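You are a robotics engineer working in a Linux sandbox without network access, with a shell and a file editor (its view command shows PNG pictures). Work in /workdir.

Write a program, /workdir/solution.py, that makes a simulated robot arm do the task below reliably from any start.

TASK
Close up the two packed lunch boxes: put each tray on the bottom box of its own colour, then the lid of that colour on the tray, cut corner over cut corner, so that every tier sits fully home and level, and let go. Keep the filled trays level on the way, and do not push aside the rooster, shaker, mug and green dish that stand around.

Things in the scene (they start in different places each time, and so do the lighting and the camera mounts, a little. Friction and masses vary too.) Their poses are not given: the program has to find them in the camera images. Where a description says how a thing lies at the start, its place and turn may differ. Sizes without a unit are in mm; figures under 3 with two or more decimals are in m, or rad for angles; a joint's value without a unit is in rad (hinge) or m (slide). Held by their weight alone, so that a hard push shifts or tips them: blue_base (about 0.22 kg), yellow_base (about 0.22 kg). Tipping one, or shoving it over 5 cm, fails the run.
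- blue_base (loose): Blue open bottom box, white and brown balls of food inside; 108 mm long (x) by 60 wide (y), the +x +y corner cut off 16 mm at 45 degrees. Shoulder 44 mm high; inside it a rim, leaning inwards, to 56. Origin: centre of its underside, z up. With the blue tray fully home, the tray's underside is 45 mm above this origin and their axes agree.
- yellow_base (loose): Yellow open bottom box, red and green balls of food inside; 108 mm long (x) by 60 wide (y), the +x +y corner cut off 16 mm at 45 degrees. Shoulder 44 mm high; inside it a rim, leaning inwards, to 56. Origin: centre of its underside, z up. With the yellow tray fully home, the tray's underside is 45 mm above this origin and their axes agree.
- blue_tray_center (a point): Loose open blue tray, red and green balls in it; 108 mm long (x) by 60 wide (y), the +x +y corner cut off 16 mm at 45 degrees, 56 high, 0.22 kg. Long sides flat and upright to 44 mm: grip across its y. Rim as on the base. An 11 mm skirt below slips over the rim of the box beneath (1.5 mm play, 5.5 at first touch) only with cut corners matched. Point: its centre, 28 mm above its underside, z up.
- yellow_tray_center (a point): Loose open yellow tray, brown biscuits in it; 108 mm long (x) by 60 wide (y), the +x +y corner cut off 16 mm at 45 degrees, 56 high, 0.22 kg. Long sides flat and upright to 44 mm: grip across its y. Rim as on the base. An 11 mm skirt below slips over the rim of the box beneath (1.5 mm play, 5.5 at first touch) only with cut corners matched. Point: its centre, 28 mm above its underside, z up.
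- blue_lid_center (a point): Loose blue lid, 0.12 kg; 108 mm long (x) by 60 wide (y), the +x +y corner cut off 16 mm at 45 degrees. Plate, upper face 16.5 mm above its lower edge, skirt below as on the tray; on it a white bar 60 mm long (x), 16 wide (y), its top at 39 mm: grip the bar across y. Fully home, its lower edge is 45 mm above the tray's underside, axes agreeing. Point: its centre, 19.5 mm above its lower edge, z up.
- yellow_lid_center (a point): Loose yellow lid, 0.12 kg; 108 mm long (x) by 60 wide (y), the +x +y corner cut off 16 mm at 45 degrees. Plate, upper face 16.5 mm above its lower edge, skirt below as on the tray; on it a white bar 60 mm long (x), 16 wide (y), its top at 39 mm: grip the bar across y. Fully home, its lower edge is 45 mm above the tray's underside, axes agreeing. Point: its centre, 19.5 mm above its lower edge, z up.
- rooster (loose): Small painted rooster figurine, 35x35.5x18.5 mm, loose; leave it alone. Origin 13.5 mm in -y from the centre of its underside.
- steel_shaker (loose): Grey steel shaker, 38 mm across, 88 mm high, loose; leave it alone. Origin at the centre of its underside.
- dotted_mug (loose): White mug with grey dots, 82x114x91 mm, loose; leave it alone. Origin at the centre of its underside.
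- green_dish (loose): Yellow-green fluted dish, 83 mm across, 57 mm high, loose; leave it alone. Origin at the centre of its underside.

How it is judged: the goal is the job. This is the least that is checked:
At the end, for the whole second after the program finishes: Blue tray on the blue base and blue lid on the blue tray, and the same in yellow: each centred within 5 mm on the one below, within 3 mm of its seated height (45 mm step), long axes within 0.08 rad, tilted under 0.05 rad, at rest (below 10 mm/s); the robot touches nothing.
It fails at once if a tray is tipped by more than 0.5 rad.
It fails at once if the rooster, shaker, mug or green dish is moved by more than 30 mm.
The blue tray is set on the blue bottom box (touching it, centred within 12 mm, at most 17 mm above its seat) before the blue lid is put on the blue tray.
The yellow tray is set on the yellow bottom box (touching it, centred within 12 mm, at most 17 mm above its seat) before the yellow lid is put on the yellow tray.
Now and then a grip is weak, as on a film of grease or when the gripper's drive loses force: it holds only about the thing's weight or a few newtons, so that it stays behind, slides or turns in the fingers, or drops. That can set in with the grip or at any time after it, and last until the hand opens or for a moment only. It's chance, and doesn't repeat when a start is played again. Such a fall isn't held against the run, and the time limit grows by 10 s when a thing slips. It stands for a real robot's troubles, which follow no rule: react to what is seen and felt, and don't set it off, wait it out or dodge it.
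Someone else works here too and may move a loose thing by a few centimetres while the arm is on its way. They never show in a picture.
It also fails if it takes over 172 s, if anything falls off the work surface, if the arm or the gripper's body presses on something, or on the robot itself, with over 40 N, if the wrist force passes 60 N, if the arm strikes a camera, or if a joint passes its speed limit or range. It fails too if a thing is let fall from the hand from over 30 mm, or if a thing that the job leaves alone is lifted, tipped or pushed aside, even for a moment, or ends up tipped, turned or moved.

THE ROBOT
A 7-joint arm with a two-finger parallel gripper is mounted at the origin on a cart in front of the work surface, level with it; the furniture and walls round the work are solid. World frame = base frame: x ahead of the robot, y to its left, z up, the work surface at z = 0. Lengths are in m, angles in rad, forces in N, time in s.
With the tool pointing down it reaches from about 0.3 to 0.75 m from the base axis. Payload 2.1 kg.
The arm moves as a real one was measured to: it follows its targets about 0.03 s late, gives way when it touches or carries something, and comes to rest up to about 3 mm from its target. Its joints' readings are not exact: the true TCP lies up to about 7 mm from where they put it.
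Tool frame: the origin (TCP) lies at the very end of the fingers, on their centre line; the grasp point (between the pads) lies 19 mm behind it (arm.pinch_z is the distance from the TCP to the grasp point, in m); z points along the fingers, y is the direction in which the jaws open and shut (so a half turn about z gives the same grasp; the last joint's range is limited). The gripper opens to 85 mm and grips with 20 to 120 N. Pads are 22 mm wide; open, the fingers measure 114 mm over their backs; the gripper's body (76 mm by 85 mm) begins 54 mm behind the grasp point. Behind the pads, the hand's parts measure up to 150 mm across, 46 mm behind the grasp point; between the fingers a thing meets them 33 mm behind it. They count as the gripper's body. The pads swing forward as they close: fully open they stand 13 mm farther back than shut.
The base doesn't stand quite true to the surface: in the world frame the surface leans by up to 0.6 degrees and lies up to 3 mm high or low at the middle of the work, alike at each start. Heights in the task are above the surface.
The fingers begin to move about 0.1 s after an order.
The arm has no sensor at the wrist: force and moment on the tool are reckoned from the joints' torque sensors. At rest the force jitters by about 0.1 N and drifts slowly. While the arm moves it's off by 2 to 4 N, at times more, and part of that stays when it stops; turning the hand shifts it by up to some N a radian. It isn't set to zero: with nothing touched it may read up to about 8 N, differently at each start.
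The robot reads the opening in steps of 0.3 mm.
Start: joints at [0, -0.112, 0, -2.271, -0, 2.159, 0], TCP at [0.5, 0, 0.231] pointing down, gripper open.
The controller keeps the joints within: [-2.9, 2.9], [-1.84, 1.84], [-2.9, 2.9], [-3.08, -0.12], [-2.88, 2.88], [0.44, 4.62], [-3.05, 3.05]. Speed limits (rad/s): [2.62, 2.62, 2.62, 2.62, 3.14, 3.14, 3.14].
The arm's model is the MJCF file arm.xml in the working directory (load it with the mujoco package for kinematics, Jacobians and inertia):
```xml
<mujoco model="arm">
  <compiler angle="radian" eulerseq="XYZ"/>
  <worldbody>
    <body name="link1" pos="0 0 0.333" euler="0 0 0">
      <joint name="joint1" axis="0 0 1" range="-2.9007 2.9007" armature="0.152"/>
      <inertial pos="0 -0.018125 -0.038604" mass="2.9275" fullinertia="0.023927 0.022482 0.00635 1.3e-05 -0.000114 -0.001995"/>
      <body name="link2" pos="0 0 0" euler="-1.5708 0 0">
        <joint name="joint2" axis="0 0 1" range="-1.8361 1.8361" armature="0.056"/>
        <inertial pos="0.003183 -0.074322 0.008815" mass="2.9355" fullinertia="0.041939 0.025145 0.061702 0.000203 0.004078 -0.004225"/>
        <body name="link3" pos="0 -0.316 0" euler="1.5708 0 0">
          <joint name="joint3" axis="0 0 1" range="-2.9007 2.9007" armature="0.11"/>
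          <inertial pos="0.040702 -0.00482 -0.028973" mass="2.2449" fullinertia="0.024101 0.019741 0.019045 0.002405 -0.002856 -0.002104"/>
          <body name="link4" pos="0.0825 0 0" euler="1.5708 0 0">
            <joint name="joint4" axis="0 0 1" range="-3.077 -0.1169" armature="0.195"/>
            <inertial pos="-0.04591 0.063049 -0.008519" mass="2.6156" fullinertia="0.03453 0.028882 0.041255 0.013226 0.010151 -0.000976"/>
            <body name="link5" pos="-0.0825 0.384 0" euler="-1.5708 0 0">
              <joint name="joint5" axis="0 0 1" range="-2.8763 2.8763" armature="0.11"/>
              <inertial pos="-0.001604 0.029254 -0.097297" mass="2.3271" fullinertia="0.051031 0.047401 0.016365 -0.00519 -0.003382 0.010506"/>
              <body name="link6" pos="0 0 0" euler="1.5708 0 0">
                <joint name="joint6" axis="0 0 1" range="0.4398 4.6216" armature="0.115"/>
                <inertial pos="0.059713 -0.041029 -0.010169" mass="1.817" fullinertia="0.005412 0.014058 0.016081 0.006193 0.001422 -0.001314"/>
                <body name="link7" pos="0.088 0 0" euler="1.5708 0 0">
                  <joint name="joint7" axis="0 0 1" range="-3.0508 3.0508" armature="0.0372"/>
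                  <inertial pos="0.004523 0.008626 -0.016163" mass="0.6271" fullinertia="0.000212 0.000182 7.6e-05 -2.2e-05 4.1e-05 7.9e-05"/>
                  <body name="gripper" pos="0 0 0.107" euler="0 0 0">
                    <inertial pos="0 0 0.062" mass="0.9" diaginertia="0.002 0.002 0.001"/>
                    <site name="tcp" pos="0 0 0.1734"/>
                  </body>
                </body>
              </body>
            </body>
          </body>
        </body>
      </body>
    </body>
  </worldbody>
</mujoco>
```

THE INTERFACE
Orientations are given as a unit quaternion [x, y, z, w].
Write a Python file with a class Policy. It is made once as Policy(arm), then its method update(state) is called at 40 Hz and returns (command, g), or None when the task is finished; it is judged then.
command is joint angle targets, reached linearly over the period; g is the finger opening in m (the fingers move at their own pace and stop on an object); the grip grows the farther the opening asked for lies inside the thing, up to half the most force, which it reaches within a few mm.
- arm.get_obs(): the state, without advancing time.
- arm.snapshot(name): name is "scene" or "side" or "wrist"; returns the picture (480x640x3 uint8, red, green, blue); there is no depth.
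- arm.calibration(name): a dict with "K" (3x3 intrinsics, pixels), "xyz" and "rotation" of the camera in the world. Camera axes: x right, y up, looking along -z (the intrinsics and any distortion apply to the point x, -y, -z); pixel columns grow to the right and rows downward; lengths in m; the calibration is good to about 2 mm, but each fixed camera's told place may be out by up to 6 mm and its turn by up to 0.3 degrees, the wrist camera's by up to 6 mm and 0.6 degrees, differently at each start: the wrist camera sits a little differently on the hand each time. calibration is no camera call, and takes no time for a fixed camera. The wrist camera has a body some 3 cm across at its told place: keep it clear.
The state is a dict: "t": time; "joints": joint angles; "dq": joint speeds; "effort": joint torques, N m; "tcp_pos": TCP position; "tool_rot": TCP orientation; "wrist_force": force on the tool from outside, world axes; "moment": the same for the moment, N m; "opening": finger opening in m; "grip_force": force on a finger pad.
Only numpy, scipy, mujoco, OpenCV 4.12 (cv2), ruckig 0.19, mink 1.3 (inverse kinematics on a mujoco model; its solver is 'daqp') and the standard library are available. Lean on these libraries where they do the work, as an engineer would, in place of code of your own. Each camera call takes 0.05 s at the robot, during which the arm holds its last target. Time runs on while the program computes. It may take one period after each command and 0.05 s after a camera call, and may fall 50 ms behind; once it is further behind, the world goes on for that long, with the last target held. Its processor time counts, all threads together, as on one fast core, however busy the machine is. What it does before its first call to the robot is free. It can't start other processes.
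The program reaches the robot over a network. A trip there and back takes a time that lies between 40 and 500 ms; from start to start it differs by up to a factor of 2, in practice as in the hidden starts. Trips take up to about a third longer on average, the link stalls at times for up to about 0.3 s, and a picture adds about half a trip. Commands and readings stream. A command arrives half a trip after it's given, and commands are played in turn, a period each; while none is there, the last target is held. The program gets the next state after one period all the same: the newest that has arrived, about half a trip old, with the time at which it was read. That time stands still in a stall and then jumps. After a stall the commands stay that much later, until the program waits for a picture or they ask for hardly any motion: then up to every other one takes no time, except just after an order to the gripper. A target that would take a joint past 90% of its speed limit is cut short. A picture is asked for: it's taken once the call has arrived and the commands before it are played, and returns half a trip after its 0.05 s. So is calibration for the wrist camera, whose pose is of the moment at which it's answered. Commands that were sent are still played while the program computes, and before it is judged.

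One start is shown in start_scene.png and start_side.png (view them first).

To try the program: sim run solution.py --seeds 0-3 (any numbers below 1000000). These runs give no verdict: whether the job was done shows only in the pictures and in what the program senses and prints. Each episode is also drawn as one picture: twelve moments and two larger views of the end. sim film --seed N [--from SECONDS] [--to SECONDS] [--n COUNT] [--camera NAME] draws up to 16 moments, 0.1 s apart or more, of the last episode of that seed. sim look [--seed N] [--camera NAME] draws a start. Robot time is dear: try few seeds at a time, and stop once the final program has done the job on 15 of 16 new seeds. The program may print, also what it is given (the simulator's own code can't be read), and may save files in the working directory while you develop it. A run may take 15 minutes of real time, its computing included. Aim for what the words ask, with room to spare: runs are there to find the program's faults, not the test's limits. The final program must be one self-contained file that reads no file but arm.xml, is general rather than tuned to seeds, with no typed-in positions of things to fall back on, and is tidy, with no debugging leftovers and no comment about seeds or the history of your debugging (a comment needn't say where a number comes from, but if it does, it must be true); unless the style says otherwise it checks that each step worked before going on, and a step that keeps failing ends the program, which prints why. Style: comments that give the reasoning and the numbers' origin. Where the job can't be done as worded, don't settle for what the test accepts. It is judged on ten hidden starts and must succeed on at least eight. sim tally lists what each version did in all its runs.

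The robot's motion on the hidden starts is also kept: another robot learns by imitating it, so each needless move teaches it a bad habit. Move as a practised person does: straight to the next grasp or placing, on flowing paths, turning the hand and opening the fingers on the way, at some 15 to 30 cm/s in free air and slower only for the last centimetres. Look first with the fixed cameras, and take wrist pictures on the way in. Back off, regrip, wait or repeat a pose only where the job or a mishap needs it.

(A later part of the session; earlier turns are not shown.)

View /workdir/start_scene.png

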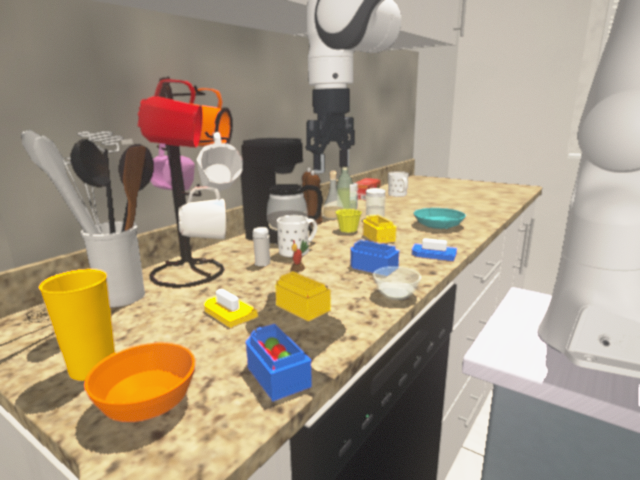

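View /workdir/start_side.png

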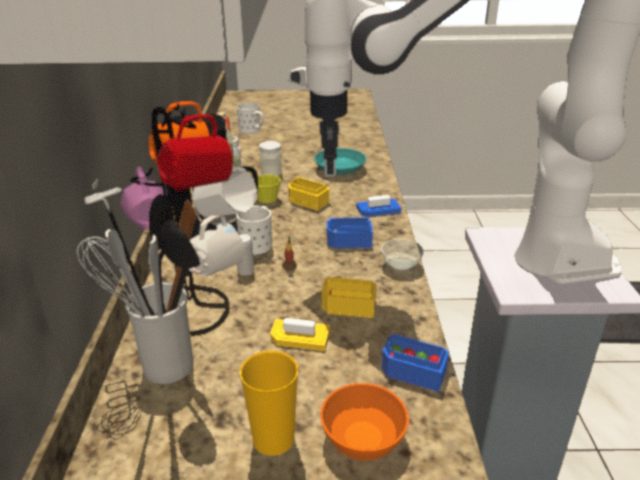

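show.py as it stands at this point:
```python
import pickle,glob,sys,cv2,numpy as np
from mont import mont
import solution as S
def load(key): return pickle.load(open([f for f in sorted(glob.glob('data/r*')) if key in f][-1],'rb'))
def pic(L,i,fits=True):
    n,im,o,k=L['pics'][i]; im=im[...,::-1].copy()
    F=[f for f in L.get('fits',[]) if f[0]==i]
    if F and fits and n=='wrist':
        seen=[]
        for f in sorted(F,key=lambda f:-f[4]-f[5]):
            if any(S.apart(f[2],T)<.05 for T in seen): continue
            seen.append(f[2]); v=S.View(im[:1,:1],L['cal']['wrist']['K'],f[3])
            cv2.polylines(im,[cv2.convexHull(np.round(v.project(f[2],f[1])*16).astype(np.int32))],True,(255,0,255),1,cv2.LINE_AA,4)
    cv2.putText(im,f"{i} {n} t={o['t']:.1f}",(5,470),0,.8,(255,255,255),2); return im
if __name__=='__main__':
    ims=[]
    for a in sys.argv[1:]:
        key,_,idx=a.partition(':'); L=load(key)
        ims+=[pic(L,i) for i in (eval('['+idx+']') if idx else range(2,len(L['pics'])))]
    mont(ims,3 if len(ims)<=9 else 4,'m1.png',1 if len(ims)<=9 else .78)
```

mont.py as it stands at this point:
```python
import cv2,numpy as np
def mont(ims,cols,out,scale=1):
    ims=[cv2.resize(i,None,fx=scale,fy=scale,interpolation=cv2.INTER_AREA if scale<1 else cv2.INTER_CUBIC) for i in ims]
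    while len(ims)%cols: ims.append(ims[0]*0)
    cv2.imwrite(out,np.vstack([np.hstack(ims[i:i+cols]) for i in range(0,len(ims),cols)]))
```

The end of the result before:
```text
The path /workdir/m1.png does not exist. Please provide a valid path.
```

```bash
cd /workdir; python show.py 8116:5,6 2330:4,-7,-4,-3,-2,-1
```

View /workdir/m1.png

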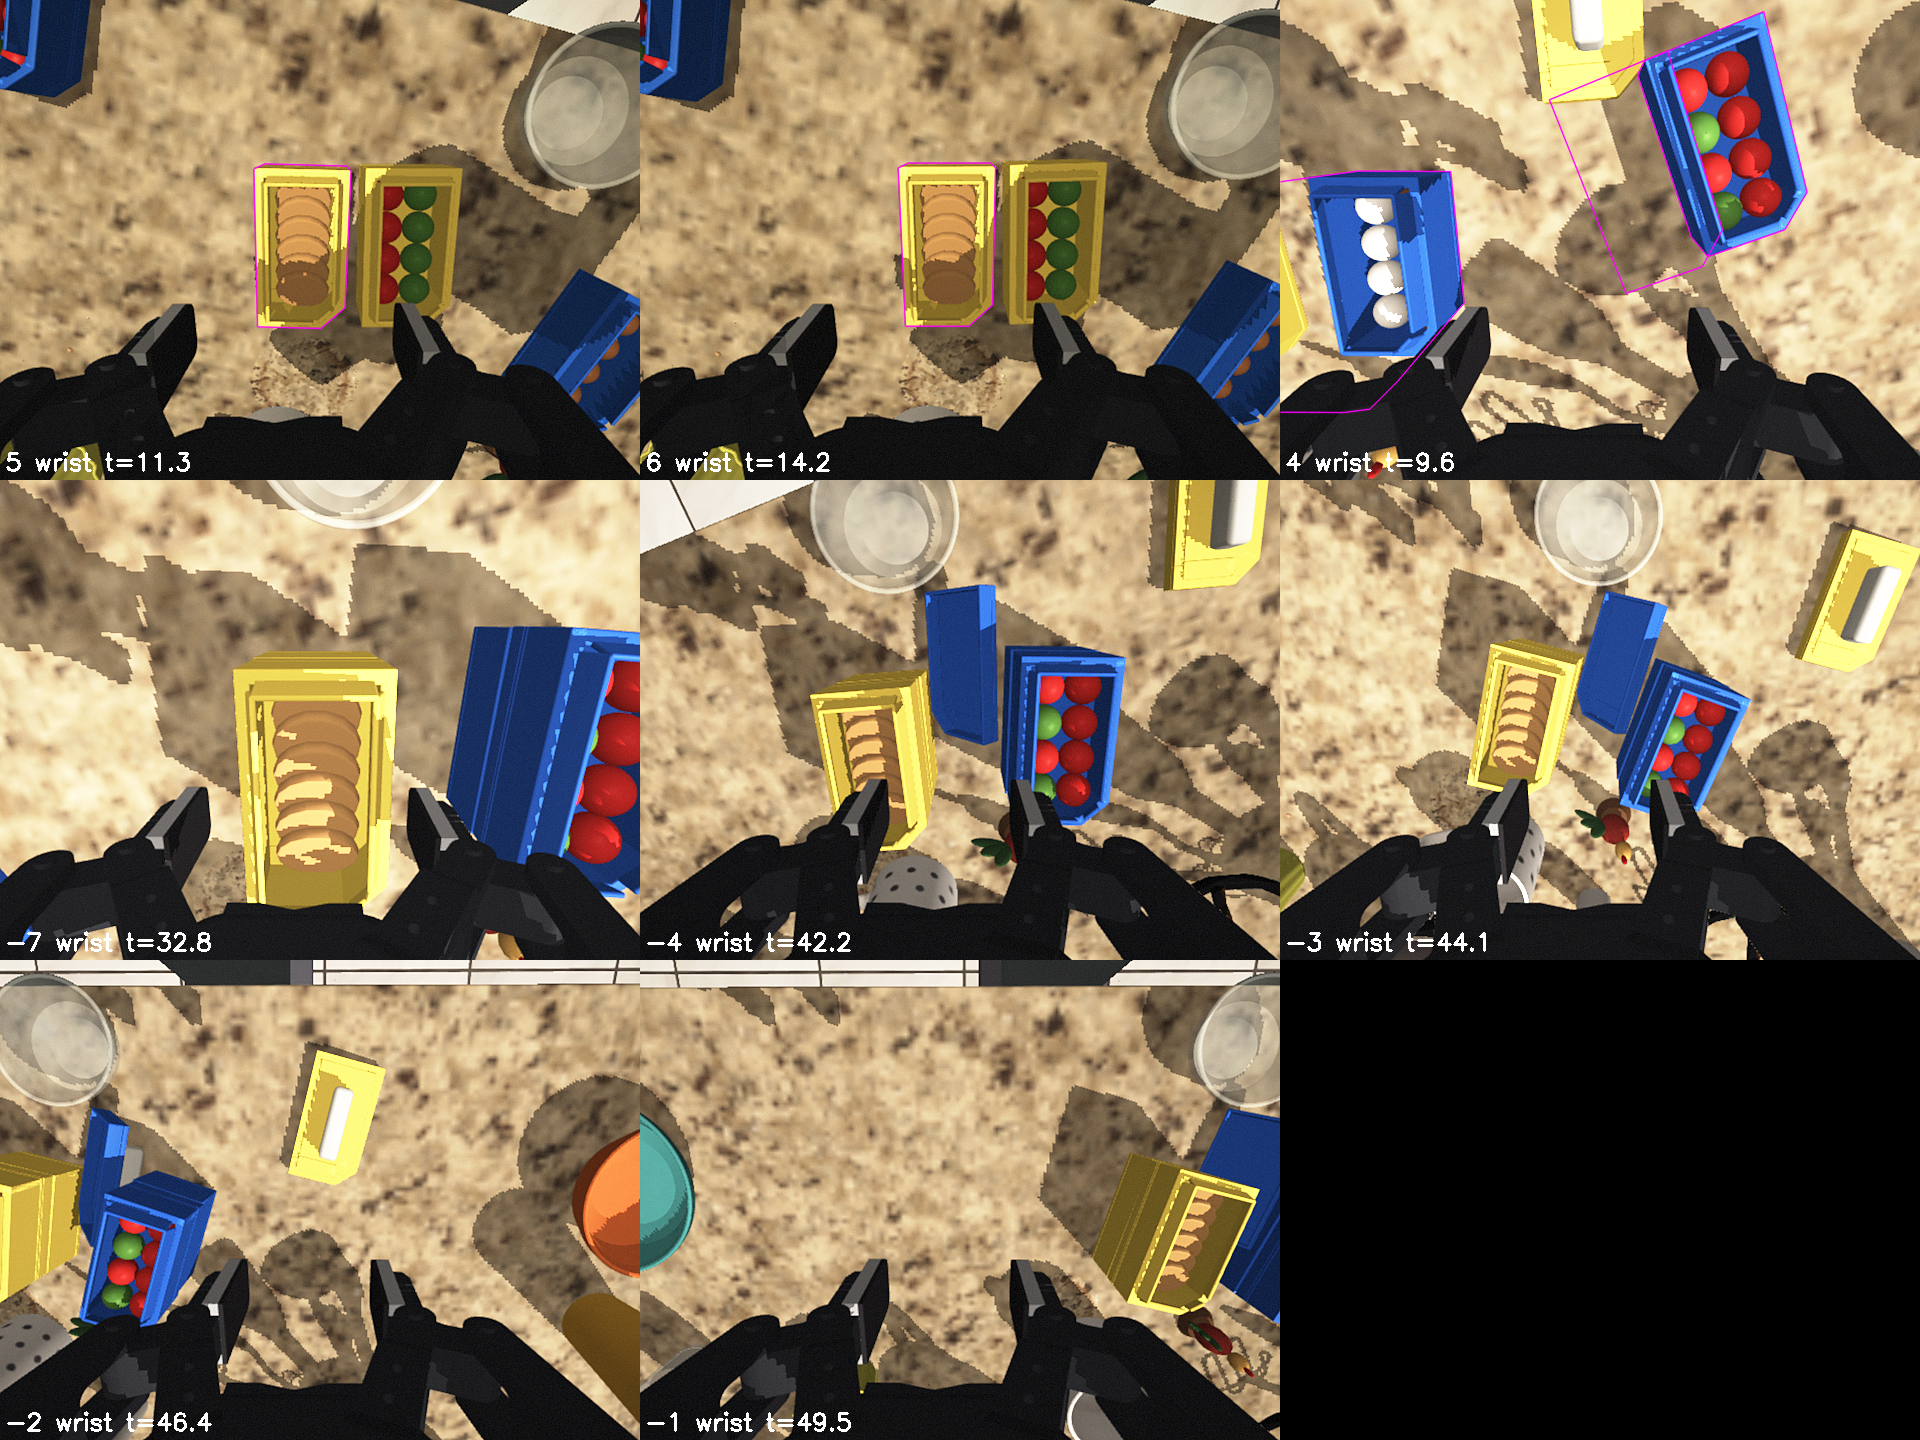

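```bash
cd /workdir; for s in $(seq 24 71); do p=$(sim look --seed $s --camera side | awk '{print $2}'); mv $p looks/side_$s.png; done; python -c "
from mont import *
ims=[]
for s in list(range(0,72)):
    im=cv2.imread(f'looks/side_{s}.png')[150:290,210:400].copy(); cv2.putText(im,str(s),(150,135),0,.6,(255,255,255),2); ims.append(im)
mont(ims,9,'m1.png',1.15)"
```

View /workdir/m1.png

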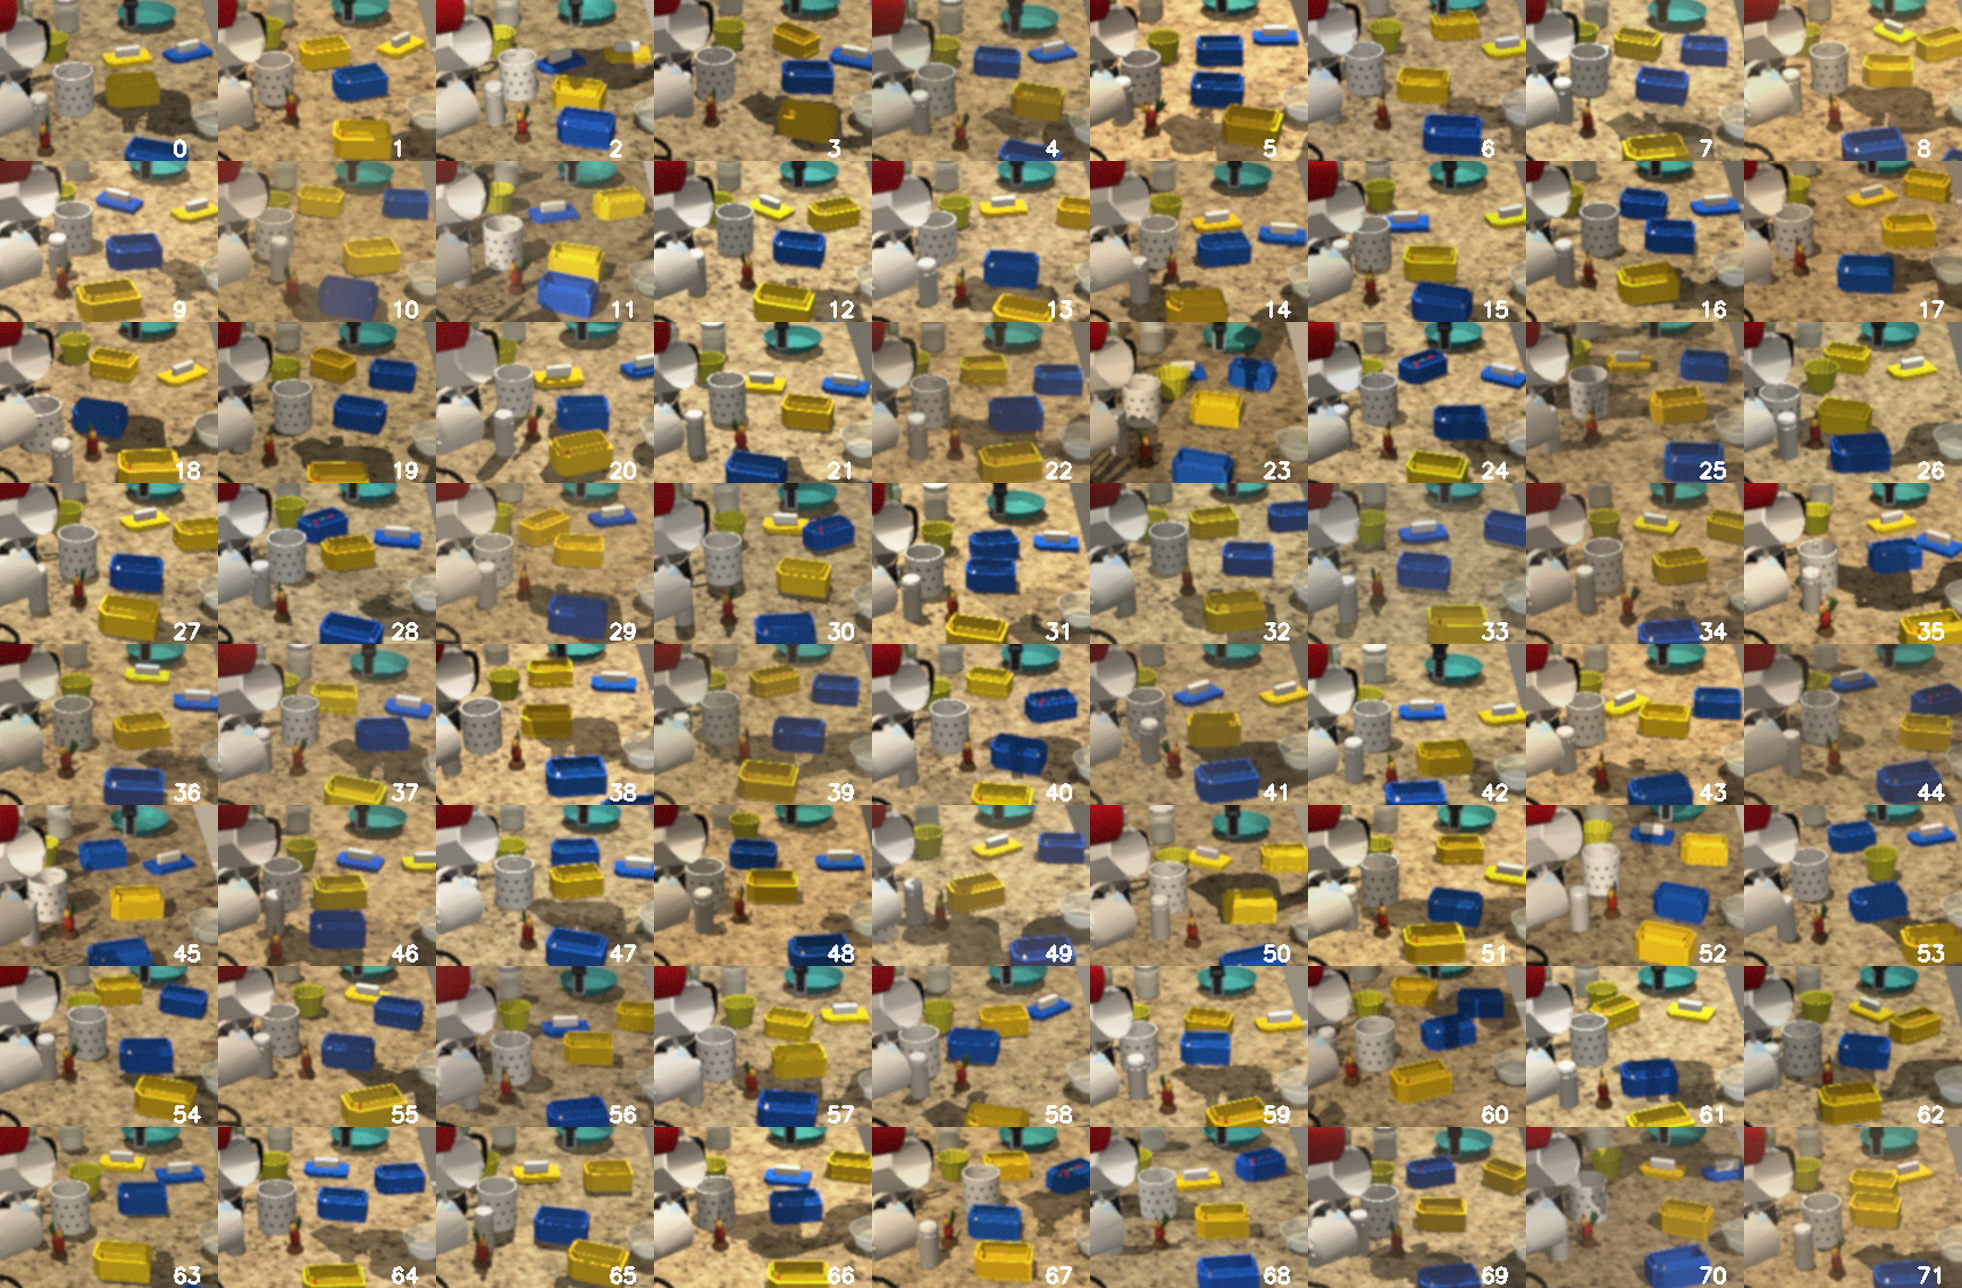

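```bash
cd /workdir && ls && cat -n solution.py
```

```bash
cd /workdir && cat wrap.py inject.py ed.py; sim tally | tail -40
```

```text
arm.xml
ctl.py
data
dev.py
drop.py
dv.py
ed.py
g_scene.png
g_side.png
inject.py
lib1.py
looks
m1.png
m2.png
m3.png
m_side.png
m_wrist.png
mont.py
offline.py
pics
probe.py
show.py
solution.py
start_scene.png
start_side.png
t1.py
t10.py
t11.py
t12.py
t2.py
t3.py
t4.py
t5.py
t6.py
t7.py
t8.py
t9.py
tr.py
vis.py
wrap.py
     1	"""Close two lunch boxes: each tray on its base, then each lid on its tray.
     2	
     3	All six things share one five-sided outline, so they are found by matching that
     4	outline to the colour edges in a picture. The fixed cameras place them to about a
     5	centimetre. The wrist camera then looks once on the way in to each grasp, and once
     6	on the way in to each placing, from a spot where it sees the held thing and its
     7	seat side by side, so that the camera's and the arm's errors mostly cancel.
     8	
     9	Poses are 4x4 matrices. The "hand" frame is the tool frame turned z up, so a thing
    10	held level has the hand's axes. A "waypoint" is (x, y, z, yaw, pitch, roll) of it.
    11	"""
    12	import copy
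    13	from collections import deque
    14	
    15	import cv2
    16	import mink
    17	import mujoco
    18	import numpy as np
    19	from scipy.ndimage import maximum_filter
    20	from scipy.optimize import least_squares
    21	from scipy.spatial.transform import Rotation
    22	
    23	cv2.setNumThreads(1)
    24	
    25	# Sizes from the task description.
    26	LENGTH, WIDTH, CUT = 0.108, 0.060, 0.016
    27	SHOULDER, BOX_HEIGHT, STEP, SKIRT = 0.044, 0.056, 0.045, 0.011
    28	PLATE, LID_HEIGHT, BAR_WIDTH = 0.0165, 0.039, 0.016
    29	TALLEST_BYSTANDER = 0.091      # the mug; bystanders are passed over, never located
    30	PAD_WIDTH, OPEN_PAD_SETBACK = 0.022, 0.013
    31	LID_EDGE = 0.0148              # height of the lid's outer edge; makes pictures agree with touch
    32	RIM_INSET = 0.008              # rim top inside the outline; fitted to wrist pictures
    33	
    34	DT = 0.025
    35	# The arm rings with a period of about 0.37 s (measured). A moving average of that
    36	# length cancels the ringing, a second one limits jerk; together they round corners.
    37	SMOOTHING = np.convolve(np.ones(15) / 15, np.ones(10) / 10)
    38	SETTLE = len(SMOOTHING) * DT
    39	FREE_SPEED, CLIMB_SPEED, APPROACH_SPEED = 0.28, 0.24, 0.15
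    40	# The arm gives 1 mm per 2.5 N and a touch is known 0.25 s late (both measured), so
    41	# an unexpected touch adds about 30 N at the grasp speed and 20 N at the seat speed.
    42	GRASP_SPEED, SEAT_SPEED = 0.05, 0.03
    43	TOUCH_FORCE = 7.0              # above the 2 to 4 N by which the reading is off in motion
    44	CLEARANCE = 0.025              # covers 7 mm TCP error, the surface's lean and the sag
    45	LOOK_HEIGHT, OVERVIEW_HEIGHT = 0.105, 0.21
    46	SEAT_TOLERANCE = 0.004         # a tier caught on the rim stands 7 to 11 mm high
    47	MAX_HAND_TILT = 0.3            # more would swing the wrist into the things at the wall
    48	MAX_TWIST = 2.95               # last joint, 0.1 rad inside its range
    49	SURE_SCORE = 1.0               # more than one camera alone can give a match
    50	ATTEMPTS = 5
    51	
    52	
    53	class Mishap(Exception):
    54	    """A step went wrong in a way that another attempt may put right."""
    55	
    56	
    57	class Failure(Exception):
    58	    """The job cannot go on."""
    59	
    60	
    61	# ------------------------------------------------------------------ geometry
    62	
    63	def pose(xyz=(0, 0, 0), rotvec=(0, 0, 0)):
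    64	    T = np.eye(4)
    65	    T[:3, :3], T[:3, 3] = Rotation.from_rotvec(rotvec).as_matrix(), xyz
    66	    return T
    67	
    68	
    69	inv = np.linalg.inv
    70	UPSIDE_DOWN = pose(rotvec=(np.pi, 0, 0))
    71	HALF_TURN = pose(rotvec=(0, 0, np.pi))
    72	
    73	
    74	def z_flipped(xyz, quat):
    75	    """Gives the hand frame from the tool's pose, or OpenCV axes from a camera's."""
    76	    return pose(xyz, Rotation.from_quat(quat).as_rotvec()) @ UPSIDE_DOWN
    77	
    78	
    79	def apply(T, points):
    80	    return points @ np.swapaxes(T[..., :3, :3], -1, -2) + T[..., None, :3, 3]
    81	
    82	
    83	def wrap(angle):
    84	    return (angle + np.pi) % (2 * np.pi) - np.pi
    85	
    86	
    87	def tilt(T):
    88	    return np.arccos(np.clip(T[2, 2], -1, 1))
    89	
    90	
    91	def apart(A, B):
    92	    return np.linalg.norm(A[..., :2, 3] - B[..., :2, 3], axis=-1)
    93	
    94	
    95	def twist(point):
    96	    """Angle of the last joint at a waypoint, with the tool pointing down."""
    97	    return np.arctan2(point[1], point[0]) - point[3]
    98	
    99	
   100	def waypoint(T):
   101	    """Takes the yaw within the last joint's turn, so that it can be interpolated."""
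   102	    point = np.r_[T[:3, 3], Rotation.from_matrix(T[:3, :3]).as_euler("ZYX")]
   103	    point[3] += twist(point) - wrap(twist(point))
   104	    return point
   105	
   106	
   107	def pose_of(point):
   108	    return pose(point[:3], Rotation.from_euler("ZYX", point[3:]).as_rotvec())
   109	
   110	
   111	def at_height(point, z):
   112	    return np.r_[point[:2], z, point[3:]]
   113	
   114	
   115	def level(T, z):
   116	    return pose((T[0, 3], T[1, 3], z), (0, 0, waypoint(T)[3]))
   117	
   118	
   119	def pose_grid(xs, ys, z, turns):
   120	    """Level poses indexed [x, y, yaw], with the yaws spread over half a turn."""
   121	    yaws = np.array([pose(rotvec=(0, 0, np.pi * (i / turns - 0.5))) for i in range(turns)])
   122	    grid = np.tile(yaws, (len(xs), len(ys), 1, 1, 1))
   123	    grid[..., 0, 3], grid[..., 1, 3], grid[..., 2, 3] = xs[:, None, None], ys[:, None], z
   124	    return grid
   125	
   126	
   127	def ring(z, inset=0.0):
   128	    x, y = LENGTH / 2 - inset, WIDTH / 2 - inset
   129	    cut = CUT - inset * (2 - np.sqrt(2))
   130	    return np.array([[-x, -y, z], [x, -y, z], [x, y - cut, z], [x - cut, y, z], [-x, y, z]])
   131	
   132	
   133	class Shape:
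   134	    """A convex body: the outline drawn up from bottom to shoulder, perhaps with a rim."""
   135	
   136	    def __init__(self, bottom, shoulder, rim=None):
   137	        rings = [ring(bottom), ring(shoulder)] + ([ring(rim, RIM_INSET)] if rim else [])
   138	        self.corners = np.vstack(rings)
   139	        self.centre = np.array([[0, 0, (bottom + shoulder) / 2]])
   140	        self.core = np.vstack([ring(bottom + 0.004, 0.006), ring(shoulder - 0.004, 0.006)])
   141	        up = np.tile([0, 0, 1.0], (5, 1))
   142	        walls = [np.cross(np.roll(a, -1, 0) - a, b - a) for a, b in zip(rings, rings[1:])]
   143	        faces = [-up] + walls + [up]
   144	        edges = [(r[i], r[(i + 1) % 5], faces[k][i], faces[k + 1][i])
   145	                 for k, r in enumerate(rings) for i in range(5)]
   146	        edges += [(rings[0][i], rings[1][i], walls[0][i - 1], walls[0][i]) for i in range(5)]
   147	        self.coarse, self.fine = self.sample(edges, 0.020), self.sample(edges, 0.003)
   148	
   149	    @staticmethod
   150	    def sample(edges, spacing):
   151	        """Points on the edges, the step to the next one, and the two faces' normals."""
   152	        rows = []
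   153	        for a, b, left, right in edges:
   154	            n = max(1, round(np.linalg.norm(b - a) / spacing))
   155	            rows += [(a + (b - a) * (i + 0.5) / n, (b - a) / n, left, right) for i in range(n)]
   156	        return np.array(rows).transpose(1, 0, 2)
   157	
   158	
   159	BOX, LID = Shape(0, SHOULDER, BOX_HEIGHT), Shape(0, LID_EDGE)
   160	# A seated tier and those below it have one colour, so they show one silhouette.
   161	SEATED = {"base": BOX, "tray": Shape(-STEP, SHOULDER, BOX_HEIGHT), "lid": Shape(-2 * STEP, LID_EDGE)}
   162	
   163	
   164	class Thing:
   165	    def __init__(self, colour, kind, T, sure):
   166	        self.colour, self.kind, self.pose, self.sure = colour, kind, T, sure
   167	        self.name = f"{colour} {kind}"
   168	        self.colourful = self.name in ("blue tray", "yellow base")    # holds red and green balls
   169	        self.astray = False    # set once a mishap may have left it tilted or on top of something
   170	        if kind == "lid":
   171	            # Finger tips 4.5 mm above the plate leave 18 mm of the bar between the pads.
   172	            self.shape, self.height, self.width = LID, LID_HEIGHT, BAR_WIDTH
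   173	            self.grip_height, self.gap, self.squeeze = PLATE + 0.0045, 0.050, 0.0
   174	        else:
   175	            # A deep grip, with the rim still 8 mm short of the palm; 9 mm spare each side.
   176	            # Squeezing to less than the rim's 44 mm still catches a tray that slides down.
   177	            self.shape, self.height, self.width = BOX, BOX_HEIGHT, WIDTH
   178	            self.grip_height, self.gap, self.squeeze = 0.012, 0.078, 0.038
   179	
   180	    def seat(self):
   181	        return self.pose @ pose((0, 0, STEP))
   182	
   183	    def top(self):
   184	        return self.pose[2, 3] + self.height + LENGTH / 2 * np.sin(tilt(self.pose))
   185	
   186	
   187	def is_home(T, seat):
   188	    error = inv(seat) @ T
   189	    return abs(error[2, 3]) < SEAT_TOLERANCE and tilt(error) < 0.05
   190	
   191	
   192	# -------------------------------------------------------------------- vision
   193	
   194	def lookup(image, uv):
   195	    """Bilinear samples, 0 outside. remap wants a 2D map under 32768 a side."""
   196	    flat = uv.reshape(-1, 2).astype(np.float32)
   197	    grid = np.pad(flat, ((0, 256 - len(flat) % 256), (0, 0))).reshape(-1, 256, 2)
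   198	    values = cv2.remap(image, grid, None, cv2.INTER_LINEAR).reshape(-1, *image.shape[2:])
   199	    return values[:len(flat)].reshape(uv.shape[:-1] + image.shape[2:])
   200	
   201	
   202	class Fit:
   203	    """A pose, with the share of its outline that lies on colour edges.
   204	
   205	    quality counts only the part of the outline that is in view, cover all of it.
   206	    """
   207	
   208	    def __init__(self, T, quality=0.0, cover=0.0):
   209	        self.pose, self.quality, self.cover = T, quality, cover
   210	
   211	    def good(self, quality=0.8, cover=0.45):
   212	        return self.quality >= quality and self.cover >= cover
   213	
   214	
   215	class View:
   216	    """One picture, its camera, and a mask of where nothing is known to be in the way."""
   217	
   218	    def __init__(self, image, K, camera):
   219	        self.rgb, self.K, self.camera = image.astype(np.float32), K, camera
   220	        self.clear = np.ones(image.shape[:2], np.float32)
   221	        self.tints = {}
   222	
   223	    def tint(self, colour):
   224	        """0..1 for "is this colour"; ratios, so that sun and shadow read alike."""
   225	        if colour not in self.tints:
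   226	            r, g, b = cv2.split(cv2.GaussianBlur(self.rgb, (3, 3), 0.6))
   227	            if colour == "blue":
   228	                value = (b - np.maximum(r, g)) / (b + 40) - 0.08
   229	            else:   # In sample pictures the tan counter read up to 0.19, the boxes mostly over 0.33.
   230	                value = (g - b - 0.7 * np.abs(r - g)) / (g + 10) - 0.19
   231	            self.tints[colour] = np.clip(value / 0.14, 0, 1)
   232	        return self.tints[colour]
   233	
   234	    def project(self, T, points):
   235	        p = apply(inv(self.camera) @ T, points)
   236	        return p[..., :2] / np.maximum(p[..., 2:], 0.01) * np.diag(self.K)[:2] + self.K[:2, 2]
   237	
   238	    def without(self, T, corners):
   239	        """The same view, ignoring a convex body and 3 pixels round it."""
   240	        view = copy.copy(self)
   241	        view.clear = self.clear.copy()
   242	        hull = cv2.convexHull(np.round(self.project(T, corners)).astype(np.int32))
   243	        cv2.fillConvexPoly(view.clear, hull, 0.0)
   244	        cv2.polylines(view.clear, [hull], True, 0.0, 7)
   245	        return view
   246	
   247	    def outline(self, shape, samples, T):
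   248	        """Pixels of the edge samples, outward normals, and lengths (0 if off the silhouette)."""
   249	        points, along, left, right = samples
   250	        eye = apply(inv(T), self.camera[None, :3, 3])
   251	        facing = [(eye @ n.T)[..., 0, :] > np.sum(points * n, -1) for n in (left, right)]
   252	        uv = self.project(T, points)
   253	        tangent = self.project(T, points + along) - uv
   254	        length = np.hypot(tangent[..., 0], tangent[..., 1]) + 1e-9
   255	        normal = tangent[..., ::-1] * [1, -1] / length[..., None]
   256	        normal *= np.sign(np.sum(normal * (uv - self.project(T, shape.centre)), -1))[..., None]
   257	        return uv, normal, length * (facing[0] != facing[1])
   258	
   259	    def contrast(self, shape, colour, poses):
   260	        """For each pose, how far the colour is present 5 mm inside and absent 5 mm outside."""
   261	        tint, score = self.tint(colour), np.zeros(poses.shape[:-2])
   262	        # Two cheap tests drop most poses: no colour within half a width of the
   263	        # centre, or the walls are not on the colour.
   264	        centres = poses[..., :3, 3] + poses[..., :3, 2] * shape.centre[0, 2]
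   265	        pixel = np.linalg.norm(centres - self.camera[:3, 3], axis=-1) / self.K[0, 0]
   266	        to_colour = cv2.distanceTransform((tint * self.clear < 0.5).astype(np.uint8), cv2.DIST_L2, 3)
   267	        uv = self.project(np.eye(4), centres.reshape(-1, 3)).reshape(*pixel.shape, 2)
   268	        likely = (1000 - lookup(1000 - to_colour, uv)) * pixel < WIDTH / 2    # 1000 outside the picture
   269	        uv = self.project(poses[likely], shape.core)
   270	        seen = lookup(self.clear, uv)
   271	        likely[likely] = np.sum(lookup(tint, uv) * seen, -1) > np.maximum(1.5, 0.35 * seen.sum(-1))
   272	        uv, normal, length = self.outline(shape, shape.coarse, poses[likely])
   273	        step = normal * np.maximum(2.0, 0.005 / pixel[likely])[:, None, None]
   274	        drop = (lookup(tint, uv - step) - lookup(tint, uv + step)) * lookup(self.clear, uv)
   275	        score[likely] = np.sum(drop * length, -1) / length.sum(-1)
   276	        return score
   277	
   278	    def edge_offsets(self, colour, uv, normal, reach):
   279	        """Distance along each normal to where the colour ends, and whether it does."""
   280	        s = np.arange(-reach - 2, reach + 2.1, 0.5)
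   281	        tint = lookup(self.tint(colour), uv[:, None] + s[:, None] * normal[:, None])
   282	        drop, s = (tint[:, :-8] - tint[:, 8:] + tint[:, 2:-6] - tint[:, 6:-2]) / 2, s[4:-4]
   283	        best = np.argmax(drop * (1 - 0.3 * np.abs(s) / reach), axis=1)
   284	        edge = uv + s[best, None] * normal
   285	        found = (drop[np.arange(len(best)), best] > 0.4) & (lookup(self.clear, edge) > 0.99)
   286	        # The tint is not linear across an edge; the mix of the raw colours is.
   287	        rgb = lookup(self.rgb, edge[:, None] + np.linspace(-2.5, 2.5, 11)[:, None] * normal[:, None])
< truncated lines 328-623 >
...eight(robot.goal, self.safe_height() + 0.01), CLIMB_SPEED))
   584	
   585	    def survey(self):
   586	        """Finds all six things from the start pose."""
   587	        views = self.robot.fixed_views() + [self.robot.wrist_view()]
   588	        wrist = views[-1]
   589	        for colour in ("blue", "yellow"):
   590	            # A lid's outline half fits a box, so the two shapes compete, and each
   591	            # find is masked out before the next is looked for.
   592	            wanted, rest, found = [BOX, BOX, LID], views, {BOX: [], LID: []}
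   593	            while wanted:
   594	                score, T, shape = max(((*likeliest(rest, shape, colour), shape) for shape in set(wanted)),
   595	                                      key=lambda match: match[0])
   596	                wanted.remove(shape)
   597	                rest = [view.without(T, shape.corners) for view in rest]
   598	                fit = locate(wrist, shape, colour, T)
   599	                found[shape].append((fit.pose if fit.good(0.88, 0.7) else T, score > SURE_SCORE))
   600	
   601	            def colourfulness(box):
   602	                """Seeing no red or green says most of the box the wrist camera sees best into."""
   603	                return any(view.has_red_or_green(box[0]) for view in views), apart(box[0], wrist.camera)
   604	
   605	            plain, colourful = sorted(found[BOX], key=colourfulness)
   606	            base, tray = (plain, colourful) if colour == "blue" else (colourful, plain)
   607	            for kind, (T, sure) in (("base", base), ("tray", tray), ("lid", found[LID][0])):
   608	                self.things[colour, kind] = Thing(colour, kind, T, sure)
   609	
   610	    def safe_height(self, carried=None):
   611	        """The height at which finger tips or a load's underside clear everything."""
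   612	        tops = [thing.top() for thing in self.things.values() if thing is not carried]
   613	        return max(tops + [TALLEST_BYSTANDER]) + CLEARANCE
   614	
   615	    def alike(self, thing):
   616	        return [other for other in self.things.values() if other.colour == thing.colour and other is not thing]
   617	
   618	    def alone(self, view, thing):
   619	        """The view without the other things of this colour, against which no edge shows."""
   620	        for other in self.alike(thing):
   621	            view = view.without(other.pose, other.shape.corners)
   622	        return view
   623	
   624	    def stack(self, thing, below):
   625	        for _ in range(ATTEMPTS):
   626	            try:
   627	                yield from self.approach(thing, below)
   628	                if is_home(thing.pose, below.seat()) and apart(thing.pose, below.pose) < SEAT_TOLERANCE:
   629	                    return     # it fell into place
   630	                held = yield from self.grasp(thing, below)
   631	                yield from self.place(thing, below, held)
   632	                return
   633	            except Mishap as mishap:
   634	                print(f"{thing.name}: {mishap}")
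   635	        yield from self.robot.move((at_height(self.robot.goal, OVERVIEW_HEIGHT), CLIMB_SPEED))
   636	        raise Failure(f"the {thing.name} is not home after {ATTEMPTS} attempts")
   637	
   638	    # Picking up.
   639	
   640	    def approach(self, thing, below):
   641	        """Goes to above the thing, setting the fingers on the way, and finds its exact pose."""
   642	        robot = self.robot
   643	        # If in doubt, look from high up: where it may be, then over each half of the counter.
   644	        lookouts = [(np.clip(thing.pose[0, 3], 0.36, 0.53), thing.pose[1, 3]), (0.45, 0.22), (0.45, -0.22)]
   645	        for _ in range(6):
   646	            if thing.sure:
   647	                # A fallen thing may lie on top of any of its neighbours.
   648	                piles = [other.top() + thing.height + CLEARANCE for other in self.things.values()
   649	                         if thing.astray and other is not thing and apart(other.pose, thing.pose) < LENGTH]
   650	                spot = waypoint(level(thing.pose, max(piles + [LOOK_HEIGHT])))
   651	                # Of the two ways round, this one keeps the camera on the robot's side.
   652	                spot[3] = wrap(2 * spot[3]) / 2
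   653	            elif lookouts:
   654	                spot = np.array([*lookouts.pop(0), OVERVIEW_HEIGHT, 0, 0, 0])
   655	            else:
   656	                break
   657	            yield from robot.move(*robot.route(spot, self.safe_height()), linger=0)
   658	            # Only in the last half second: any sooner, narrowing could pick up the last tray again.
   659	            robot.gap = thing.gap
   660	            yield from robot.come_to_rest()
   661	            fit = self.recognise(robot.wrist_view(), thing, below)
   662	            thing.sure = fit is not None
   663	            if fit:
   664	                thing.pose = fit.pose
   665	                if fit.cover > 0.7 or apart(fit.pose, robot.hand()) < 0.02:
   666	                    return
   667	        raise Failure(f"cannot find the {thing.name} lying the right way up")
   668	
   669	    def recognise(self, view, thing, below):
   670	        """The thing's pose in a wrist picture, trying the likeliest explanations first."""
   671	        shape, colour, masked = thing.shape, thing.colour, self.alone(view, thing)
   672	
   673	        def guesses():
   674	            if thing.astray:
   675	                yield locate(view, SEATED[thing.kind], colour, below.seat()), 0.9
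   676	            yield locate(masked, shape, colour, thing.pose), 0.88
   677	            yield locate(masked, shape, colour, likeliest([masked], shape, colour)[1]), 0.88
   678	            if thing.astray:
   679	                yield locate_astray(view, masked, thing, self.alike(thing)), 0.7
   680	            yield locate(view, shape, colour, thing.pose), 0.7
   681	
   682	        return next((fit for fit, quality in guesses()
   683	                     if fit.good(quality, 0.3) and view.shows(thing, fit.pose)), None)
   684	
   685	    def grasp(self, thing, below):
   686	        """Closes the fingers on the thing. Returns its pose in the hand."""
   687	        robot = self.robot
   688	
   689	        def cost(grip):
   690	            """Turning needed; ruled out if it takes the last joint past its range."""
   691	            here, there = waypoint(thing.pose @ grip), waypoint(below.pose @ grip)
   692	            beyond = max(abs(twist(here)), abs(twist(there))) > MAX_TWIST
   693	            return abs(here[3] - robot.goal[3]) + abs(there[3] - here[3]) + 100 * beyond
   694	
   695	        grip = pose((0, 0, thing.grip_height))
   696	        grip = min(grip, grip @ HALF_TURN, key=cost)
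   697	        # The fingers come down along the thing's axis, slowly from where they could strike it.
   698	        depth = thing.height - thing.grip_height
   699	        over, near, end = (waypoint(thing.pose @ pose((0, 0, up)) @ grip) for up in (depth + 0.04, depth, 0))
   700	        for point in (over, near, end):
   701	            point[4:] = np.clip(point[4:], -MAX_HAND_TILT, MAX_HAND_TILT) * (tilt(thing.pose) > 0.04)
   702	        over[2] = max(over[2], min(robot.goal[2], LOOK_HEIGHT))
   703	        # The fingers start 0.1 s late, so they can be ordered just before the hand arrives.
   704	        legs = [(over, APPROACH_SPEED), (near, APPROACH_SPEED), (end, GRASP_SPEED)]
   705	        touched = yield from robot.descend(legs, SETTLE - 0.15)
   706	        if touched and robot.state["tcp_pos"][2] > end[2] + 0.008:
   707	            raise Mishap("the fingers struck something on the way down")
   708	        robot.gap = thing.squeeze
   709	        yield from robot.wait(1.2, until=lambda: robot.state["grip_force"] > 30)
   710	        # The opening reads about 1 mm under the width of what is gripped.
   711	        opening = robot.state["opening"]
   712	        if abs(opening + 0.001 - thing.width) > 0.004:
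   713	            yield from self.let_go(thing)
   714	            raise Mishap(f"the fingers closed to {opening * 1000:.0f} mm")
   715	        held = inv(robot.hand()) @ thing.pose
   716	        held[1, 3] = 0.0       # closing centres it
   717	        return held
   718	
   719	    def let_go(self, thing):
   720	        robot = self.robot
   721	        robot.gap = thing.gap
   722	        yield from robot.wait(1.0, until=lambda: robot.state["opening"] > thing.width + 0.003)
   723	
   724	    def check_not_lost(self, thing, left_at):
   725	        """Only fingers that have closed on nothing are opened: a thing may hang by an edge."""
   726	        if self.robot.state["opening"] < thing.squeeze + 0.003:
   727	            thing.pose, thing.astray = level(left_at, 0.0), True
   728	            self.robot.gap = thing.gap
   729	            raise Mishap("slipped out of the fingers")
   730	
   731	    # Putting down.
   732	
   733	    def place(self, thing, below, held):
   734	        robot = self.robot
   735	        for _ in range(3):
   736	            held = yield from self.carry(thing, below, held)
   737	            seat = below.seat()
   738	            if (yield from self.lower(thing, seat, held)):
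   739	                break
   740	            print(f"{thing.name}: did not slip home, lining up again")
   741	        else:
   742	            raise Failure(f"the {thing.name} will not go onto the {below.name}")
   743	        yield from self.let_go(thing)
   744	        thing.pose = seat
   745	        if not self.seated(thing, seat):
   746	            thing.astray = True
   747	            raise Mishap("not fully home after letting go")
   748	
   749	    def carry(self, thing, below, held):
   750	        """Brings the thing alongside its seat and measures both. Returns its pose in the hand."""
   751	        robot = self.robot
   752	        for _ in range(4):
   753	            spot = waypoint(level(below.pose @ inv(held), 0.0))
   754	            # Stop 12 cm short, where the load does not hide the seat. The camera sits
   755	            # off centre, so the load hides more on one side.
   756	            across = np.array([-np.sin(spot[3]), np.cos(spot[3])])
   757	            side = 1 if across @ (robot.goal[:2] - spot[:2]) > 0 else -1
   758	            spot[:2] += across * (side * 0.115 + 1.5 * robot.mount[1, 3])
   759	            # Keep 4 cm over the rim as well, for the path's corner to round above it.
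   760	            hang = -apply(held, thing.shape.corners)[:, 2].min()
   761	            spot[2] = max(self.safe_height(thing), below.top() + 0.04) + hang
   762	            opening = robot.state["opening"]
   763	            slipped = yield from robot.move(*robot.route(spot, spot[2]), linger=0,
   764	                                            until=lambda: robot.state["opening"] < opening - 0.003)
   765	            left_at = robot.hand()
   766	            if slipped:
   767	                robot.brake()
   768	                yield from robot.wait(0.4, until=lambda: robot.state["opening"] < thing.squeeze + 0.003)
   769	                self.check_not_lost(thing, left_at)
   770	            yield from robot.come_to_rest()
   771	            self.check_not_lost(thing, robot.hand())
   772	            view = robot.wrist_view()
   773	            held = self.measure_grip(view, thing, held)
   774	            view = view.without(robot.hand() @ held, thing.shape.corners)
   775	            fit = locate(view, SEATED[below.kind], below.colour, below.pose)
   776	            if fit.good(cover=0.25):
   777	                below.pose = fit.pose
   778	                if fit.cover > 0.5:
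   779	                    return held
   780	        raise Failure(f"cannot find the {below.name}")
   781	
   782	    def measure_grip(self, view, thing, held):
   783	        """Between flat pads a thing can only slide along them, or turn about the jaw axis."""
   784	        hand, masked = self.robot.hand(), self.alone(view, thing)
   785	        spread = (0.004, 0.001, 0.004, 0.005, 0.03, 0.01)
   786	        fit = masked.fit(thing.shape, thing.colour, hand @ held, spread)
   787	        if not fit.good(0.85, 0.2):
   788	            slips = np.array([pose((x, 0, z), (0, turn, 0)) for x in np.arange(-0.024, 0.025, 0.004)
   789	                              for z in np.arange(-0.03, 0.011, 0.004) for turn in np.arange(-0.6, 0.61, 0.06)])
   790	            poses = hand @ slips @ held
   791	            best = poses[np.argsort(-masked.contrast(thing.shape, thing.colour, poses))[:12]]
   792	            fit = max([fit] + [masked.fit(thing.shape, thing.colour, T, spread) for T in best],
   793	                      key=lambda fit: fit.quality)
   794	        return inv(hand) @ fit.pose if fit.good(0.7, 0.15) else held
   795	
   796	    def lower(self, thing, seat, held):
   797	        """Sets the thing down on its seat. True if it went fully home."""
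   798	        robot = self.robot
   799	        start, end = robot.goal, waypoint(seat @ inv(held))
   800	        end[4:] = np.clip(end[4:], -MAX_HAND_TILT, MAX_HAND_TILT)
   801	        # Smoothing spreads the braking over 8 mm more. Aiming 6 mm too low makes
   802	        # sure of a touch without exceeding some 20 N.
   803	        legs = [(at_height(end, start[2]), FREE_SPEED),
   804	                (at_height(end, end[2] + SKIRT + 0.008), APPROACH_SPEED),
   805	                (at_height(end, end[2] - 0.006), SEAT_SPEED)]
   806	        opening = robot.state["opening"]
   807	
   808	        def slipped():
   809	            return robot.state["opening"] < opening - 0.003
   810	
   811	        touched = yield from robot.descend(legs, SETTLE + 0.3, until=slipped)
   812	        if slipped():
   813	            # Rise rather than come down on whatever has fallen.
   814	            left_at = robot.hand()
   815	            robot.halt()
   816	            yield from robot.move((at_height(robot.goal, start[2]), CLIMB_SPEED), linger=0.3)
   817	            self.check_not_lost(thing, left_at)
   818	            return False
   819	        if touched and abs(robot.state["tcp_pos"][2] - end[2]) < SEAT_TOLERANCE:
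   820	            return True
   821	        # Stopped high or not at all: it is caught on the rim, or has slid in the fingers.
   822	        yield from robot.come_to_rest()
   823	        return self.seated(thing, seat)
   824	
   825	    def seated(self, thing, seat):
   826	        """Judges height and level from the size and taper of the outline, seen close up."""
   827	        view = self.robot.wrist_view()
   828	        if thing.kind == "tray":
   829	            view = view.without(self.things[thing.colour, "lid"].pose, LID.corners)
   830	        fit = view.fit(SEATED[thing.kind], thing.colour, seat, (0.005, 0.005, 0.01, 0.01, 0.05, 0.03))
   831	        return fit.good(0.6, 0.15) and is_home(fit.pose, seat)
```

```text

# ---- development logging ----
import pickle as _pk, time as _tm, builtins as _bi, traceback as _tb
_Base = Policy
_LOG = {}
def _f(T): return np.round(np.r_[T[:3,3]*1000, Rotation.from_matrix(T[:3,:3]).as_euler('ZYX')*100],1)
def _trace(obj, name, fmt):
    old = obj[name] if isinstance(obj, dict) else getattr(obj, name)
    def new(*a, **k):
        r = old(*a, **k)
        if len(_LOG['steps']) or name != 'locate': print('   ', name, fmt(a, r))
        return r
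    obj.__setitem__(name, new) if isinstance(obj, dict) else setattr(obj, name, new)
_oldfit = View.fit
def _fit(self, shape, colour, start, spread):
    r = _oldfit(self, shape, colour, start, spread); _LOG['last'] = (r, start)
    _LOG['fits'].append((len(_LOG['pics'])-1, shape.corners, r.pose, self.camera, r.quality, r.cover)); return r
View.fit = _fit
_trace(globals(), 'locate', lambda a, r: f"{a[2]} {_f(r.pose)} q {r.quality:.2f} {r.cover:.2f} moved {apart(r.pose,a[3])*1000:.0f}")
_trace(globals(), 'locate_astray', lambda a, r: f"{_f(r.pose)} q {r.quality:.2f} {r.cover:.2f}")
_trace(globals(), 'corrected_mount', lambda a, r: (r[:3,3]-a[2][:3,3]).round(4))
_trace(_Base, 'measure_grip', lambda a, r: f"{_f(r)} was {_f(a[3])} q {_LOG['last'][0].quality:.2f} {_LOG['last'][0].cover:.2f}")
_trace(_Base, 'seated', lambda a, r: f"{r} {_f(inv(a[2])@_LOG['last'][0].pose)} q {_LOG['last'][0].quality:.2f} {_LOG['last'][0].cover:.2f}")
_od = Robot.descend
def _desc(self, legs, *a, **k):
    f0 = self.state['wrist_force'].copy()
    r = yield from _od(self, legs, *a, **k)
    if r or legs[-1][1] == SEAT_SPEED: print('    descend', r, 'meas-end', ((self.state['tcp_pos']-legs[-1][0][:3])*1000).round(1), (self.state['wrist_force']-f0).round(1))
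    return r
Robot.descend = _desc
class _Arm:
    def __init__(s, arm, log): s.a, s.log, s.pinch_z, s.n = arm, log, arm.pinch_z, 0
    def get_obs(s):
        o = s.a.get_obs(); s.log['obs'].append(o); return o
    def calibration(s, n):
        c = s.a.calibration(n); s.log['cal'][n] = c; return c
    def snapshot(s, n):
        im = s.a.snapshot(n); s.log['pics'].append((n, im, s.a.get_obs(), len(s.log['steps'])))
        with open(_LOG['f'] + '.part', 'ab') as f: _pk.dump((s.log['pics'][-1], s.log['cal'], s.log['steps'][s.n:]), f)
        s.n = len(s.log['steps']); return im
class Policy(_Base):
    def __init__(s, arm):
        s._log = _LOG; _LOG.update(obs=[], cal={}, pics=[], steps=[], text=[], fits=[])
        global print
        def print(*a):
            m = f"[{s.robot.state['t']:.1f}] " + ' '.join(str(x) for x in a); s._log['text'].append((len(s._log['steps']), len(s._log['pics']), m)); _bi.print(m)
        np.set_printoptions(suppress=True, linewidth=200)
        s._f = f'data/r{_tm.time_ns()}.pkl'; _bi.print(s._f); _LOG['f'] = s._f.replace('data/r','data/x')
        super().__init__(_Arm(arm, s._log))
    def _save(s):
        s._log['mount'] = s.robot.mount
        _pk.dump({k:v for k,v in s._log.items() if k!='last'}, open(s._f, 'wb'))
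    def update(s, st):
        t0 = _tm.process_time()
        try: r = super().update(st)
        except Exception: _bi.print(_tb.format_exc()); r = None
        s._log['steps'].append((st, s.robot.goal.copy(), s.robot.config.q, s.robot.gap, _tm.process_time() - t0))
        if r is None: s._save()
        return r

# ---- development only: open the fingers for a moment, to rehearse falls ----
_P2 = Policy
class Policy(_P2):
    def __init__(s, arm):
        s._when, s._open, s._done = None, 0, set()
        super().__init__(arm)
    def carry(s, thing, below, held):
        if thing.name not in s._done:
            s._done.add(thing.name); s._plan = PLAN[len(s._done) - 1]; s._thing = thing
            if s._plan[0] == 'carry': s._when = s._plan[1]
        return (yield from super().carry(thing, below, held))
    def lower(s, thing, seat, held):
        if s._plan[0] == 'lower': s._when = s._plan[1]; s._plan = ('none',)
        return (yield from super().lower(thing, seat, held))
    def update(s, st):
        r = super().update(st)
        if s._when is not None:
            s._when -= DT
            if s._when <= 0: s._when, s._open = None, 10; print('INJECT', s._thing.name, (s.robot.goal[:3]*1000).round())
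        if r and s._open:
            s._open -= 1; return r[0], s._thing.width + 0.003
        return r
s=open('solution.py').read()
def rep(a,b,new):
    global s
    i=s.index(a); j=s.index(b,i); s=s[:i]+new+s[j:]
def sub(a,b,n=1):
    global s
    assert s.count(a)==n,(a,s.count(a)); s=s.replace(a,b)
def save(): open('solution.py','w').write(s)
version 1, probe.py: 2 runs, on seeds 0-1; peak wrist force 0 N, highest fall 0 mm, largest shift of a thing to be left alone 0 mm
version 2, dev.py: 1 runs, on seeds 1; peak wrist force 19 N, highest fall 0 mm, largest shift of a thing to be left alone 0 mm
version 3, dev.py: 4 runs, on seeds 2-5; peak wrist force 61 N, highest fall 0 mm, largest shift of a thing to be left alone 0 mm
version 4, probe.py: 11 runs, on seeds 4,6,11,13-17,19,21,23; peak wrist force 0 N, highest fall 0 mm, largest shift of a thing to be left alone 0 mm
version 5, dev.py: 4 runs, on seeds 2-5; peak wrist force 53 N, highest fall 0 mm, largest shift of a thing to be left alone 0 mm
version 6, dev.py: 2 runs, on seeds 2-3; peak wrist force 12 N, highest fall 0 mm, largest shift of a thing to be left alone 0 mm
version 7, dev.py: 6 runs, on seeds 4-9; peak wrist force 12 N, highest fall 0 mm, largest shift of a thing to be left alone 0 mm
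version 8, drop.py: 1 runs, on seeds 7; peak wrist force 15 N, highest fall 62 mm, largest shift of a thing to be left alone 3 mm
version 9, drop.py: 1 runs, on seeds 10; peak wrist force 25 N, highest fall 95 mm, largest shift of a thing to be left alone 0 mm
version 10, drop.py: 1 runs, on seeds 11; peak wrist force 34 N, highest fall 64 mm, largest shift of a thing to be left alone 0 mm
The program as it stands hasn't run.
```

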